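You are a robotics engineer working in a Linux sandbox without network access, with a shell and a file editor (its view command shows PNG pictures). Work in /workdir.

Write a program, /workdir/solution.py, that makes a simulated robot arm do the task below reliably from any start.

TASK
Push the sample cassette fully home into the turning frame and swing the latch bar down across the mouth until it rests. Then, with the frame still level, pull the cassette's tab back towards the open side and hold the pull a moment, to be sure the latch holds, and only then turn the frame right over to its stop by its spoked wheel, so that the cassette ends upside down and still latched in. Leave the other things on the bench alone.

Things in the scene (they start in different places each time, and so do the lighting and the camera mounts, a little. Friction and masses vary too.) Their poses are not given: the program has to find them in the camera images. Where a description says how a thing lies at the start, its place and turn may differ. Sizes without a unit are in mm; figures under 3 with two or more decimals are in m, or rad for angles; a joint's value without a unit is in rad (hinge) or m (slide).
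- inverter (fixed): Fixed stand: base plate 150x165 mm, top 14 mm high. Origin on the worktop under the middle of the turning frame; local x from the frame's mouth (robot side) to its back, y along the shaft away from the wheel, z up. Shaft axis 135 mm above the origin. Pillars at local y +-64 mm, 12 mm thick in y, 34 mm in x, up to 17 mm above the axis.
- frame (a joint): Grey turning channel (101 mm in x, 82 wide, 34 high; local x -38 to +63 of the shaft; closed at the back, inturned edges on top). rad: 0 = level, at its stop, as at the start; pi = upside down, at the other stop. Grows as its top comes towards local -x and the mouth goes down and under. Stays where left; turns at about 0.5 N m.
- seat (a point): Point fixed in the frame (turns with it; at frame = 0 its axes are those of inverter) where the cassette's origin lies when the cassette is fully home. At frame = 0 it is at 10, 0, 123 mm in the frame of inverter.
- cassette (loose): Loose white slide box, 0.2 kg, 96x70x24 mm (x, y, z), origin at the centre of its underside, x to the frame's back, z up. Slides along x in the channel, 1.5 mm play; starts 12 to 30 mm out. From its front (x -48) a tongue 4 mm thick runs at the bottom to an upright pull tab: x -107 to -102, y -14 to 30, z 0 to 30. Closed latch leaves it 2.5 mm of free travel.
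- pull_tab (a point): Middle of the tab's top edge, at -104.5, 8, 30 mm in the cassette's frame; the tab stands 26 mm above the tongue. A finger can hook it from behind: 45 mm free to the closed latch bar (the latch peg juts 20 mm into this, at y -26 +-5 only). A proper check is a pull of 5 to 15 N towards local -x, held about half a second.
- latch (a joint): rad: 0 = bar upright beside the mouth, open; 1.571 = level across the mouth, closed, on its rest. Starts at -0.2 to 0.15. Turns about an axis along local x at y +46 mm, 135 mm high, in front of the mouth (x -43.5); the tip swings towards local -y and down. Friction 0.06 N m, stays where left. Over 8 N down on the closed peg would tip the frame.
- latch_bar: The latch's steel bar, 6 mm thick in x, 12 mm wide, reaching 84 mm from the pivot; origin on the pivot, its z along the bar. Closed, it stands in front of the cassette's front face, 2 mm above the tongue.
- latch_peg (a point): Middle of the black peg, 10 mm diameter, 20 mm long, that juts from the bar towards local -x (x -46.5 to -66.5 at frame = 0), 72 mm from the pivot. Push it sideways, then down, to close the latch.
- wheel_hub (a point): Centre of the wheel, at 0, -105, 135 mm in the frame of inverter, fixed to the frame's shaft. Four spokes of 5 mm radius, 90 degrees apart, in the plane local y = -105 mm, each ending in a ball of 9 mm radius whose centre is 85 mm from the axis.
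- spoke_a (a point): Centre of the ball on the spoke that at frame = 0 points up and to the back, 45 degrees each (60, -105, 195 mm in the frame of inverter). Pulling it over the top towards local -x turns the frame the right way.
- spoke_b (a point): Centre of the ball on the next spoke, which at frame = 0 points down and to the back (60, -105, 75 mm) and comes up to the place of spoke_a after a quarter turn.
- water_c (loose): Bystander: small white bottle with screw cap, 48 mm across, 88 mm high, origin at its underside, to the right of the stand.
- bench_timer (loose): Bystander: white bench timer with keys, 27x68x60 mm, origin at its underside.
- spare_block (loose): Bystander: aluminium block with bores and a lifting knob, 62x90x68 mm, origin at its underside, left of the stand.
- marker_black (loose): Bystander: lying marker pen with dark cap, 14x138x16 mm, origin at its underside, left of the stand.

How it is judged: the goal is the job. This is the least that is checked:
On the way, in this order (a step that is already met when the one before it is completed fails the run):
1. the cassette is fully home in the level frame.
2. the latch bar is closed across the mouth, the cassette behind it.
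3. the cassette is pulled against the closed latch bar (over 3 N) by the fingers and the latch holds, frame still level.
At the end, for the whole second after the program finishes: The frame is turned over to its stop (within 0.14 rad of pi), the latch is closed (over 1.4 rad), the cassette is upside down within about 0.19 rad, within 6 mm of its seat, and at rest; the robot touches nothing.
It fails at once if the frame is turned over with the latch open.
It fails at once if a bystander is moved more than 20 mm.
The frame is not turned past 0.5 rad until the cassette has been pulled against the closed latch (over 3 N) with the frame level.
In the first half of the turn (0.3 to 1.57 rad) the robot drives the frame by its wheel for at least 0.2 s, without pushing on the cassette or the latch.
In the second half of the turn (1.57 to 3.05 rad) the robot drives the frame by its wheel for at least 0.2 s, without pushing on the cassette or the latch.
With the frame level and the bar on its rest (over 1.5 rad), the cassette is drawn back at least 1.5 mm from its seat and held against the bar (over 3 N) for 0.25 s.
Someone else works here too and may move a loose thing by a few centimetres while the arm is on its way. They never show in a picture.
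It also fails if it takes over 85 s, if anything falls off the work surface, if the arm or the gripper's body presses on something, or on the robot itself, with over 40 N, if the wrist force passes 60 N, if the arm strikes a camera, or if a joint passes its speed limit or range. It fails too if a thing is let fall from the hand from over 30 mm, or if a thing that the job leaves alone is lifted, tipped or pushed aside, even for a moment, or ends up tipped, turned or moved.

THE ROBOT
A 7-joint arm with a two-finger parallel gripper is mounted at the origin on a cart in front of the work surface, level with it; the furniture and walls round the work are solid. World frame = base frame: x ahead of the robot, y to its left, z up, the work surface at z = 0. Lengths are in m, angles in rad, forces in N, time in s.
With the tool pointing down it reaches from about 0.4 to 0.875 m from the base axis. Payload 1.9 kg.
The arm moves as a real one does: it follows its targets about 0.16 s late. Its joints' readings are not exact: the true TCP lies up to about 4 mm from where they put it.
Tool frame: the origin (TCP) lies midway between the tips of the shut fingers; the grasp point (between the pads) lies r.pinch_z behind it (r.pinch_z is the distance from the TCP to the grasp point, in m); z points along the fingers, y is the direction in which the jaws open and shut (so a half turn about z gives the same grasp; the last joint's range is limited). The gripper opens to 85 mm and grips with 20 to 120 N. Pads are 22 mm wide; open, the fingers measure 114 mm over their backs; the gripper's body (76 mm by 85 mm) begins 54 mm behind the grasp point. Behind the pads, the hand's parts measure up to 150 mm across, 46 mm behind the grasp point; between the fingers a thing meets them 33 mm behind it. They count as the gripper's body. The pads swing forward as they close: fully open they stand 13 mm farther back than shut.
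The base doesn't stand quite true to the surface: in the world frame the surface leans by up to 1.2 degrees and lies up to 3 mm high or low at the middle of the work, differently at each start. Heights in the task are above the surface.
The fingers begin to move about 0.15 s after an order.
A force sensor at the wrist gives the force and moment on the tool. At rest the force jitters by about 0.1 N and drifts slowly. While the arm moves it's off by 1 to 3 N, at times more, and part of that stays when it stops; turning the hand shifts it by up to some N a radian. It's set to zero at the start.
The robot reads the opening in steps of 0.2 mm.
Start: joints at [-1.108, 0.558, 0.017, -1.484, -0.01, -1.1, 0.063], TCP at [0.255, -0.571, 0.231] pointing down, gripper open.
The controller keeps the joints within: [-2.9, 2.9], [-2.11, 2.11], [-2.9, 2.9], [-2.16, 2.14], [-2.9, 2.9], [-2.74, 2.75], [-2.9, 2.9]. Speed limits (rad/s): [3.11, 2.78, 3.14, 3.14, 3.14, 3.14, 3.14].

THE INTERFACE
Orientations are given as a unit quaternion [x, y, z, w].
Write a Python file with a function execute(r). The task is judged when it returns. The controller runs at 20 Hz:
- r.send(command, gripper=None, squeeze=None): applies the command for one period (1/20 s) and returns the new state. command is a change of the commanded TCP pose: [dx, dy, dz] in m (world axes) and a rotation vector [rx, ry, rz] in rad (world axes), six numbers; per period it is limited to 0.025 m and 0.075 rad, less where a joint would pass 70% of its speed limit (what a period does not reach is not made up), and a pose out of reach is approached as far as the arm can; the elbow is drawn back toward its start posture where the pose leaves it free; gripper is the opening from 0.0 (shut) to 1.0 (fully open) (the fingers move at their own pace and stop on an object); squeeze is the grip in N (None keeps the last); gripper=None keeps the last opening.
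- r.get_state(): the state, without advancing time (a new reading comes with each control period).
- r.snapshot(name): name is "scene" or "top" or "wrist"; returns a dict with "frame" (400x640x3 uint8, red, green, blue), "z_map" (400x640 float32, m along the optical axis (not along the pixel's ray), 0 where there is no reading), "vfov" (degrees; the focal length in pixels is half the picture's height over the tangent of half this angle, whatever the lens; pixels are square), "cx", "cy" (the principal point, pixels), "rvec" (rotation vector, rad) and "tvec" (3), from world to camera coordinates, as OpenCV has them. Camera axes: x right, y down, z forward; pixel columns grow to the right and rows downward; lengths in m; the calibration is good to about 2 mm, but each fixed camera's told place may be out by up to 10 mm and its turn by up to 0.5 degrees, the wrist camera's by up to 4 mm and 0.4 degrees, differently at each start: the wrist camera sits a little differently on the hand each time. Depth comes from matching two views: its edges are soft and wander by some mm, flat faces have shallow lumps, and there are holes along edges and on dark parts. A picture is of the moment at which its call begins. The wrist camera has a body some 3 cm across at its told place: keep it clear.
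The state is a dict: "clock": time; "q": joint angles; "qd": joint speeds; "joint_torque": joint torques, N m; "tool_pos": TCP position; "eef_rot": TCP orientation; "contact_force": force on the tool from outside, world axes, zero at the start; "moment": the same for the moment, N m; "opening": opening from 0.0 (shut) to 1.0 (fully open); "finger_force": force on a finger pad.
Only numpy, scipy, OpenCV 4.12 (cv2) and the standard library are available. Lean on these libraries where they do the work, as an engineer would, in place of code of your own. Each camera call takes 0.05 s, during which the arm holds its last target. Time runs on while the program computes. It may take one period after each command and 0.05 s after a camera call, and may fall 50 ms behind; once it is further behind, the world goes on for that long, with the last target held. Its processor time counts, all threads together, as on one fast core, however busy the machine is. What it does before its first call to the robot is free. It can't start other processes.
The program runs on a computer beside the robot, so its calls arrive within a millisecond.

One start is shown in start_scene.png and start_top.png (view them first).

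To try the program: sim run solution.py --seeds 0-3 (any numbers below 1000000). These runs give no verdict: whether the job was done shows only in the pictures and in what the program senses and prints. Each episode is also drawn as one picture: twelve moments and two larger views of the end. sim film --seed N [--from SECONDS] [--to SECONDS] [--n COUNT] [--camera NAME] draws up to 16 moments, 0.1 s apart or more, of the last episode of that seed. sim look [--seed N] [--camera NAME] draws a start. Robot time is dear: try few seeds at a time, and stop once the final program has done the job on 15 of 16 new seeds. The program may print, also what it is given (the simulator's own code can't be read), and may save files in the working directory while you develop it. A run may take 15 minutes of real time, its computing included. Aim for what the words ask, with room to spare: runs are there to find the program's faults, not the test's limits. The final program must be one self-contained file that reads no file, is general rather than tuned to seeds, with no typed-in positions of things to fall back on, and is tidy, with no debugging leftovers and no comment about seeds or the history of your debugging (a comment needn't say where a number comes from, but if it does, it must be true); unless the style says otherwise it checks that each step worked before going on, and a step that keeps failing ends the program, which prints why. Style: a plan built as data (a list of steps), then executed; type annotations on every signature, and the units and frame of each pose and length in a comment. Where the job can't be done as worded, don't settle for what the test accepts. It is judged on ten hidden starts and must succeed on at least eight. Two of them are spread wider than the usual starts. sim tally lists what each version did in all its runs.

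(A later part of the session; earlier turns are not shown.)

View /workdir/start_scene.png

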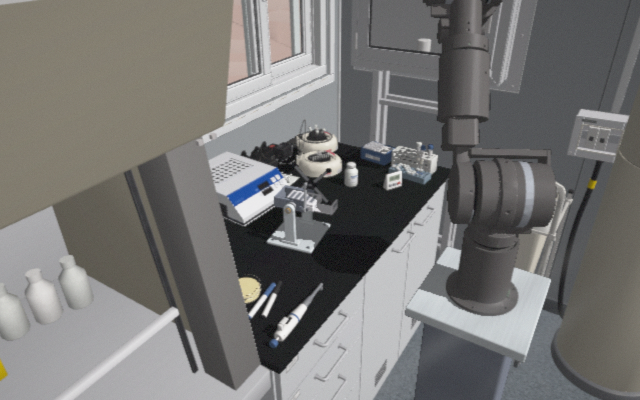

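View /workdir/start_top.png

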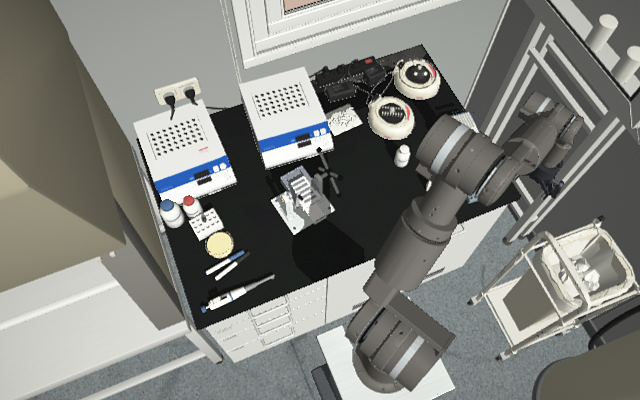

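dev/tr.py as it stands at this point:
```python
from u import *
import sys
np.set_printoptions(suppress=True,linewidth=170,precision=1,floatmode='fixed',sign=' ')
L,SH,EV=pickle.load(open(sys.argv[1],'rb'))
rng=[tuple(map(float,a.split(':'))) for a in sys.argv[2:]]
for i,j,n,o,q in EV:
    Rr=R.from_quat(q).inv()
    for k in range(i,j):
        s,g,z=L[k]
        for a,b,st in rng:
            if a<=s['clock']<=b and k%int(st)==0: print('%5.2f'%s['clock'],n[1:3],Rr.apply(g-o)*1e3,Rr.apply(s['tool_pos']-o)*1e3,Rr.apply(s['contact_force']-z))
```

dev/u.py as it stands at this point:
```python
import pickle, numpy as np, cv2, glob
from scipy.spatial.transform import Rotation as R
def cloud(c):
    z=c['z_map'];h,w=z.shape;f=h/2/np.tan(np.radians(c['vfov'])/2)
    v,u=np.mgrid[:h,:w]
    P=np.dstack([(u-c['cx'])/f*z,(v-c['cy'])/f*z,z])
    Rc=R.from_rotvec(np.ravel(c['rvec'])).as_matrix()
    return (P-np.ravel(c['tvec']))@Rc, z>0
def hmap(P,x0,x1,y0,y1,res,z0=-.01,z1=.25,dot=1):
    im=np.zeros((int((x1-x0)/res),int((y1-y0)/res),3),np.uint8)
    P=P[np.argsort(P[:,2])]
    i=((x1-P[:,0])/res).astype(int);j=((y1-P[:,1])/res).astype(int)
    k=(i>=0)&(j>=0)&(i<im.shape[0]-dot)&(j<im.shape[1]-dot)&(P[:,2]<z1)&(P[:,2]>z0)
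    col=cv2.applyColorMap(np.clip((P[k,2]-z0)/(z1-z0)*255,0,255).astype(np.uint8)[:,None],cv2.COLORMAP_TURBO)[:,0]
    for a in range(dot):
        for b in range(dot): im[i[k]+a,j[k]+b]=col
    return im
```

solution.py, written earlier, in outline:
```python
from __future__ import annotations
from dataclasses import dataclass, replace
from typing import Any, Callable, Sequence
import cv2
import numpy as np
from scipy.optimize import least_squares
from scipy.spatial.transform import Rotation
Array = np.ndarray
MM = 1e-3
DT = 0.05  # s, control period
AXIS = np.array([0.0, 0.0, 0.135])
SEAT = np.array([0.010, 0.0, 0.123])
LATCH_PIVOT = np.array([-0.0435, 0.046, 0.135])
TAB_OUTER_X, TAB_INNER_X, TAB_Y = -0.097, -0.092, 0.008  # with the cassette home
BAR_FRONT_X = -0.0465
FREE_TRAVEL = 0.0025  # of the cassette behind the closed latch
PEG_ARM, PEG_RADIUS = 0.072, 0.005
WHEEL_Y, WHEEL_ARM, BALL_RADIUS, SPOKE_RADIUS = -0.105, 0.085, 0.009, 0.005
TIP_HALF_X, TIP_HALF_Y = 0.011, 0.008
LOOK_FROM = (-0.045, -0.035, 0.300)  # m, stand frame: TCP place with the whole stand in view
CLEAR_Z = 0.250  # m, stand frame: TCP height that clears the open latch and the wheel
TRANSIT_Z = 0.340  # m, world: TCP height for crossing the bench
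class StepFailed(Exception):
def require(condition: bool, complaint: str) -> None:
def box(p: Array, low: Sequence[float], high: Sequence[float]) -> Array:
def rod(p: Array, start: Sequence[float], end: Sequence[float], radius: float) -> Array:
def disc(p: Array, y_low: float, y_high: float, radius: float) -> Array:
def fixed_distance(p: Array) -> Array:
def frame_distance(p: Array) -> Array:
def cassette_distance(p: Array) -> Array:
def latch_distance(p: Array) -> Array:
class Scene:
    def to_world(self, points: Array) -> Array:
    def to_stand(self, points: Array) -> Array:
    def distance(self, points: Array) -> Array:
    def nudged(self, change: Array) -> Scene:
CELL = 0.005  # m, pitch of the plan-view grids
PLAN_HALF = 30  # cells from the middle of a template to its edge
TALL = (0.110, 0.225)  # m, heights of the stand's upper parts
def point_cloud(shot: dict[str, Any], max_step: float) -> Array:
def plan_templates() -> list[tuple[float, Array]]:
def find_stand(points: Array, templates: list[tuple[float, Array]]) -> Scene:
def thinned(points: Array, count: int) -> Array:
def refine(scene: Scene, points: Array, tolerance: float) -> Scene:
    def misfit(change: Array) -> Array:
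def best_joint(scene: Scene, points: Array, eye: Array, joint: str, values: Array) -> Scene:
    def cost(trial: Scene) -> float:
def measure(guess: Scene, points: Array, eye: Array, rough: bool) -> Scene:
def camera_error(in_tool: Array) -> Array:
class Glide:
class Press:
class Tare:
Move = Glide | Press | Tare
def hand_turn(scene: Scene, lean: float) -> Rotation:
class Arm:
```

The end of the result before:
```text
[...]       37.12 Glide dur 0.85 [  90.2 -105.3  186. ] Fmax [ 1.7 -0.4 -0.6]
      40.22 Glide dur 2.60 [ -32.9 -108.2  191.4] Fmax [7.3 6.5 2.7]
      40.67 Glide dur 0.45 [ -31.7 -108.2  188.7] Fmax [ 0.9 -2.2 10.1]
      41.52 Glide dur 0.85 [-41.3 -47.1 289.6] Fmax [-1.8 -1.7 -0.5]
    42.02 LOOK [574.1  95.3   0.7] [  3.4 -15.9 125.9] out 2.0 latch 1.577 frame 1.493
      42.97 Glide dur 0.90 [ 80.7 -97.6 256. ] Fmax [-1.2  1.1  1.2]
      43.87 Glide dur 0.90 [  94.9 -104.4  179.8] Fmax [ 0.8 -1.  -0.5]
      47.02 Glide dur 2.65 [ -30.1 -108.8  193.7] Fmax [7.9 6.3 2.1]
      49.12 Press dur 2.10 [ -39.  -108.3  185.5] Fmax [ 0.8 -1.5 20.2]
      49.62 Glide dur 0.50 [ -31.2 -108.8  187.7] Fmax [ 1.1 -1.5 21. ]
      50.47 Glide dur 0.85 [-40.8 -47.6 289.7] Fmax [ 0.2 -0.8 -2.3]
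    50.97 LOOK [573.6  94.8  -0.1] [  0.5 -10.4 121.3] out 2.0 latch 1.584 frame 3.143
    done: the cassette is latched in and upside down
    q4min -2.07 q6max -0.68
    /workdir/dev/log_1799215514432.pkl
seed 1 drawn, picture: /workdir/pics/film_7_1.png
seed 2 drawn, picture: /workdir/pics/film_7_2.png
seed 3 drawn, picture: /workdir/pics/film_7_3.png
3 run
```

```bash
cd /workdir/dev; python3 tr.py log_1799215514884.pkl 18.5:26.6:4; echo; python3 tr.py log_1799215514432.pkl 18.5:27:5 37:40.7:2; python3 - <<'E'
from u import *
import sys;sys.path.insert(0,'..');import solution as S
o=[]
for f in sorted(glob.glob('log*')):
    L,SH,EV=pickle.load(open(f,'rb'));c=SH[2];s=c['s']
    T=(S.point_cloud(c,.006)-s['tool_pos'])@R.from_quat(s['eef_rot']).as_matrix()
    e=S.camera_error(T);T=T-e;T=T[(abs(T[:,0])<.03)&(T[:,2]<.01)&(abs(T[:,1])<.05)]
    sh=T[(abs(T[:,0])<.006)&(abs(T[:,1])>.015)&(abs(T[:,1])<.035)&(T[:,2]<-.03)]
    print(f,e*1e3,T[:,2].max(),len(sh),np.median(sh[:,2]))
    o.append(np.vstack([hmap(np.c_[T[:,2],T[:,1],T[:,0]],-.06,.02,-.04,.04,.0002,0,.025,2),cv2.resize(c['frame'][220:380,310:470,::-1],(400,400),interpolation=cv2.INTER_CUBIC)]))
cv2.imwrite('../m.png',np.hstack(o))
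E
```

View /workdir/m.png

```text
18.60 Gl [-64.0 -21.5 165.0] [-63.5 -19.6 172.5] [-0.4  0.3  0.6]
18.80 Gl [-64.0 -23.9 157.1] [-63.3 -23.8 164.5] [-0.5 -1.6  1.6]
19.00 Gl [-64.0 -25.1 150.7] [-63.4 -25.0 156.7] [ 0.1 -1.3  1.0]
19.20 Gl [-64.0 -25.6 147.0] [-63.7 -25.5 150.8] [ 0.0 -1.2  1.1]
19.40 Pr [-64.0 -25.7 146.3] [-63.9 -25.6 147.9] [ 0.7 -1.0  0.6]
19.60 Pr [-64.0 -25.7 146.0] [-63.8 -26.1 147.3] [-0.1  0.0  0.7]
19.80 Pr [-64.0 -25.7 145.6] [-63.8 -26.2 146.9] [-0.0 -0.9  0.7]
20.00 Pr [-64.0 -25.7 145.3] [-63.8 -26.2 146.5] [-0.2 -1.1  0.7]
20.20 Pr [-64.0 -25.7 144.9] [-63.8 -26.2 146.1] [-0.5 -1.0  0.9]
20.40 Pr [-64.0 -25.7 144.5] [-63.7 -26.3 145.8] [-0.5  0.1  0.2]
20.60 Pr [-64.0 -25.7 144.1] [-63.8 -26.4 145.4] [-0.2 -0.3  0.6]
20.80 Pr [-64.0 -25.7 143.8] [-63.7 -26.4 145.0] [-0.0 -1.1  0.9]
21.00 Pr [-64.0 -25.7 143.4] [-63.7 -26.4 144.6] [-0.0 -1.3  0.9]
21.20 Pr [-64.0 -25.7 143.1] [-63.7 -26.4 144.3] [ 0.0 -1.2  0.7]
21.40 Pr [-64.0 -25.7 142.8] [-63.7 -26.5 143.9] [-0.2 -1.1  0.9]
21.60 Pr [-64.0 -25.7 142.5] [-63.7 -26.5 143.6] [-0.3 -1.1  0.9]
21.80 Pr [-64.0 -25.7 142.1] [-63.7 -26.5 143.3] [-0.3 -0.8  1.1]
22.00 Pr [-64.0 -25.7 141.8] [-63.5 -26.7 143.0] [-0.4  0.2  0.6]
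22.20 Pr [-64.0 -25.7 141.5] [-63.4 -26.7 142.8] [ 0.1 -1.0  1.0]
22.40 Pr [-64.0 -25.7 141.2] [-63.5 -26.2 142.6] [-0.2 -0.8  1.0]
22.60 Pr [-64.0 -25.7 140.9] [-63.6 -26.2 142.1] [ 0.5  0.4  1.0]
22.80 Pr [-64.0 -25.7 140.6] [-64.0 -26.3 141.7] [ 0.7 -0.0  0.9]
23.00 Pr [-64.0 -25.7 140.2] [-64.1 -26.0 141.3] [-0.7 -0.4  1.0]
23.20 Pr [-64.0 -25.7 139.9] [-63.9 -25.9 141.1] [-0.8 -0.1  1.0]
23.40 Pr [-64.0 -25.7 139.6] [-63.8 -25.9 140.9] [-0.7 -0.4  0.9]
23.60 Pr [-64.0 -25.7 139.3] [-63.6 -25.8 140.6] [-0.8 -0.2  1.0]
23.80 Pr [-64.0 -25.7 139.0] [-63.9 -25.9 140.0] [ 0.7  0.1  0.7]
24.00 Pr [-64.0 -25.7 138.7] [-64.0 -26.0 139.7] [ 0.8  0.4  0.8]
24.20 Pr [-64.0 -25.7 138.3] [-64.0 -26.0 139.5] [-0.4 -0.5  1.0]
24.40 Pr [-64.0 -25.7 138.0] [-63.8 -26.0 139.2] [-0.8 -0.2  0.7]
24.60 Pr [-64.0 -25.7 137.7] [-63.6 -25.9 139.0] [-0.8 -0.0  0.7]
24.80 Pr [-64.0 -25.7 137.3] [-63.5 -25.8 138.8] [-0.8 -0.2  0.7]
25.00 Pr [-64.0 -25.7 137.0] [-64.0 -26.1 138.1] [ 0.9  0.2  0.7]
25.20 Pr [-64.0 -25.7 136.6] [-64.1 -26.1 137.8] [ 0.2 -0.1  0.8]
25.40 Pr [-64.0 -25.7 136.3] [-63.9 -26.1 137.5] [-0.6 -0.3  1.0]
25.60 Pr [-64.0 -25.7 136.0] [-63.8 -25.8 137.3] [ 0.0 -0.6  0.9]
25.80 Pr [-64.0 -25.7 135.7] [-63.7 -25.7 137.0] [-0.4 -0.5  0.8]
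26.00 Pr [-64.0 -25.7 135.4] [-63.8 -25.7 136.5] [ 1.4  0.9  3.7]
26.20 Gl [-64.0 -25.7 137.0] [-63.8 -25.7 136.5] [ 1.4  0.9  4.2]
26.40 Gl [-64.0 -25.8 146.3] [-64.9 -26.2 136.6] [ 2.7  0.6  1.7]
26.60 Gl [-64.0 -26.0 156.7] [-68.9 -27.3 145.1] [-0.4  0.4 -0.7]

18.62 Gl [-64.0 -19.7 169.2] [-63.1 -18.9 177.1] [ 0.1  0.3  0.3]
18.88 Gl [-64.0 -23.4 159.0] [-63.6 -23.6 166.7] [-0.0 -1.0  1.7]
19.12 Gl [-64.0 -25.1 150.7] [-64.1 -25.9 156.8] [-0.3 -1.3  1.1]
19.38 Gl [-64.0 -25.7 146.7] [-64.1 -25.9 149.8] [-0.4 -1.2  1.2]
19.62 Pr [-64.0 -25.7 146.2] [-64.0 -26.1 147.5] [-0.4 -1.0  0.8]
19.88 Pr [-64.0 -25.7 145.8] [-64.0 -26.0 147.1] [-0.1 -0.7  1.1]
20.12 Pr [-64.0 -25.7 145.5] [-63.9 -26.0 146.6] [-0.3 -0.7  0.9]
20.38 Pr [-64.0 -25.7 145.1] [-64.0 -25.9 146.2] [-0.6 -0.6  1.0]
20.62 Pr [-64.0 -25.7 144.7] [-63.9 -25.9 145.8] [-0.3 -0.7  0.7]
20.88 Pr [-64.0 -25.7 144.3] [-63.9 -25.9 145.4] [-0.2 -0.6  1.0]
21.12 Pr [-64.0 -25.7 143.9] [-63.9 -25.9 145.0] [-0.1 -0.6  0.9]
21.38 Pr [-64.0 -25.7 143.5] [-63.9 -25.9 144.6] [-0.2 -0.9  1.0]
21.62 Pr [-64.0 -25.7 143.1] [-63.9 -25.9 144.2] [-0.3 -0.9  1.0]
21.88 Pr [-64.0 -25.7 142.7] [-63.9 -25.8 143.8] [ 0.0 -0.8  1.1]
22.12 Pr [-64.0 -25.7 142.4] [-63.9 -25.8 143.5] [-0.1 -0.9  0.9]
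22.38 Pr [-64.0 -25.7 142.0] [-63.9 -25.8 143.1] [-0.1 -0.6  1.2]
22.62 Pr [-64.0 -25.7 141.6] [-63.9 -25.8 142.7] [-0.1 -0.7  1.0]
22.88 Pr [-64.0 -25.7 141.3] [-63.9 -25.8 142.3] [-0.0 -0.6  1.0]
23.12 Pr [-64.0 -25.7 140.9] [-64.0 -26.4 142.0] [ 0.3  0.3  0.9]
23.38 Pr [-64.0 -25.7 140.5] [-64.0 -26.4 141.6] [ 0.5 -0.2  0.9]
23.62 Pr [-64.0 -25.7 140.0] [-64.0 -26.5 141.3] [ 0.5 -0.4  0.7]
23.88 Pr [-64.0 -25.7 139.6] [-64.0 -26.5 140.8] [ 0.0 -0.5  1.0]
24.12 Pr [-64.0 -25.7 139.2] [-64.0 -26.5 140.4] [ 0.0 -0.4  0.9]
24.38 Pr [-64.0 -25.7 138.8] [-64.0 -25.9 140.0] [-0.2 -0.5  0.9]
24.62 Pr [-64.0 -25.7 138.5] [-64.0 -25.6 139.6] [-0.1 -0.5  0.9]
24.88 Pr [-64.0 -25.7 138.1] [-64.0 -25.6 139.2] [-0.1 -0.5  0.9]
25.12 Pr [-64.0 -25.7 137.6] [-64.0 -25.6 138.8] [-0.2 -0.3  0.7]
25.38 Pr [-64.0 -25.7 137.2] [-64.0 -25.7 138.4] [-0.0 -0.5  0.8]
25.62 Pr [-64.0 -25.7 136.8] [-64.0 -25.7 138.0] [-0.2 -0.6  1.0]
25.88 Pr [-64.0 -25.7 136.4] [-64.0 -25.7 137.6] [-0.2 -0.6  1.0]
26.12 Pr [-64.0 -25.7 136.0] [-64.0 -25.7 137.2] [-0.2 -0.4  0.8]
26.38 Pr [-64.0 -25.7 135.6] [-64.0 -25.8 136.8] [-0.1 -0.6  0.8]
26.62 Pr [-64.0 -25.7 135.3] [-64.0 -26.2 136.5] [-0.5  1.6  3.1]
26.88 Gl [-64.0 -25.7 138.6] [-64.0 -26.2 136.5] [-0.6  1.7  4.4]
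37.07 Gl [  90.1 -105.0  178.4] [  90.4 -105.3  190.2] [ 0.3 -0.8 -0.4]
37.17 Ta [  90.1 -105.0  177.7] [  90.1 -105.3  182.8] [ 0.8  0.0 -0.7]
37.27 Ta [  90.1 -105.0  177.7] [  90.0 -105.3  179.7] [ 0.4 -0.3  0.0]
37.37 Ta [  90.1 -105.0  177.7] [  90.2 -105.4  179.0] [ 0.4 -0.3  0.5]
37.47 Ta [  90.1 -105.0  177.7] [  90.2 -105.4  178.7] [ 0.7 -0.3  0.3]
37.57 Ta [  90.1 -105.0  177.7] [  90.1 -105.4  178.5] [ 0.4 -0.2  0.2]
37.67 Gl [  90.0 -105.0  177.7] [  90.1 -105.4  178.3] [ 0.0 -0.1  0.0]
37.77 Gl [  88.7 -105.0  177.7] [  89.9 -105.4  177.9] [-0.1  0.0  0.0]
37.87 Gl [  86.4 -105.0  177.7] [  88.9 -105.3  176.9] [-0.3  0.2 -0.0]
37.97 Gl [  83.0 -105.0  177.7] [  86.8 -105.3  175.3] [-0.1  0.1 -0.3]
38.07 Gl [  79.2 -105.0  178.7] [  84.1 -105.1  175.7] [ 0.4  0.0 -0.1]
38.17 Gl [  75.8 -105.0  182.5] [  81.0 -104.9  177.7] [-0.4 -0.4 -0.4]
38.27 Gl [  71.6 -105.0  186.6] [  78.8 -104.7  181.1] [ 4.3 -1.0 -4.0]
38.37 Gl [  66.8 -105.0  190.9] [  75.5 -104.4  185.1] [ 4.4 -1.0 -4.3]
38.47 Gl [  61.2 -105.0  195.2] [  71.6 -104.1  189.4] [ 4.7 -1.9 -3.9]
38.57 Gl [  55.0 -105.0  199.3] [  66.9 -104.0  193.6] [ 5.0  1.6 -4.0]
38.67 Gl [  48.2 -105.0  203.0] [  61.2 -104.7  198.0] [ 5.9  4.7 -2.6]
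38.77 Gl [  40.9 -105.0  206.3] [  54.5 -104.9  202.1] [ 5.1  5.8 -1.9]
38.87 Gl [  33.1 -105.0  209.0] [  46.8 -105.1  205.8] [ 5.9  6.2 -0.9]
38.97 Gl [  25.2 -105.0  211.1] [  38.6 -105.7  209.0] [ 6.1  6.3 -0.9]
39.07 Gl [  17.0 -105.0  211.9] [  30.7 -106.6  211.4] [ 6.3  5.8 -0.6]
39.17 Gl [   9.0 -105.0  211.3] [  22.7 -107.4  213.0] [ 6.4  5.5 -0.1]
39.27 Gl [   1.4 -105.0  209.9] [  14.9 -107.4  213.5] [ 7.3  6.5  2.7]
39.37 Gl [  -5.8 -105.0  207.9] [   7.3 -107.8  213.1] [ 6.0  5.0  5.0]
39.47 Gl [ -12.4 -105.0  205.5] [  -0.2 -108.4  211.8] [ 5.8  3.6  5.3]
39.57 Gl [ -18.2 -105.0  202.5] [  -7.2 -108.8  209.8] [ 5.5  2.0  5.8]
39.67 Gl [ -22.9 -105.0  199.2] [ -13.5 -109.1  207.2] [ 5.0  1.4  5.2]
39.77 Gl [ -26.8 -105.0  195.9] [ -18.9 -109.2  204.1] [ 4.3  0.8  5.5]
39.87 Gl [ -29.8 -105.0  192.7] [ -23.5 -109.3  200.7] [ 4.1  0.8  4.7]
39.97 Gl [ -31.9 -105.0  190.1] [ -27.1 -109.2  197.4] [ 4.5 -0.4  4.7]
40.07 Gl [ -33.2 -105.0  188.2] [ -30.0 -108.6  194.3] [ 4.7 -0.8  4.0]
40.17 Gl [ -33.9 -105.0  187.2] [ -32.1 -108.2  192.2] [ 2.9 -2.7  6.4]
40.27 Gl [ -33.6 -105.0  187.1] [ -33.6 -108.2  190.9] [ 1.6 -2.2  8.8]
40.37 Gl [ -30.9 -105.0  187.1] [ -34.0 -108.1  190.5] [ 1.0 -2.4  8.2]
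40.47 Gl [ -27.0 -105.0  187.1] [ -34.0 -108.1  190.5] [ 1.2 -2.6  8.1]
40.57 Gl [ -23.5 -105.0  187.1] [ -33.9 -108.1  189.7] [-0.1 -0.6  8.2]
40.67 Gl [ -22.0 -105.0  187.1] [ -31.7 -108.2  188.7] [-0.9 -0.1 -0.1]
log_1799215287202.pkl [-1.96495025  1.26101484  0.        ] -0.006610949658436801 334 -0.05781674337887491
log_1799215514432.pkl [0.87187396 0.21246274 0.        ] -0.007745655727540936 664 -0.058280143743574445
log_1799215514884.pkl [-0.8302166  -2.54898638  0.        ] -0.007665396009300728 480 -0.0576745146022985
log_1799215519975.pkl [-2.85807328  0.75370136  0.        ] -0.0039624674372666525 438 -0.055069292590320396
```

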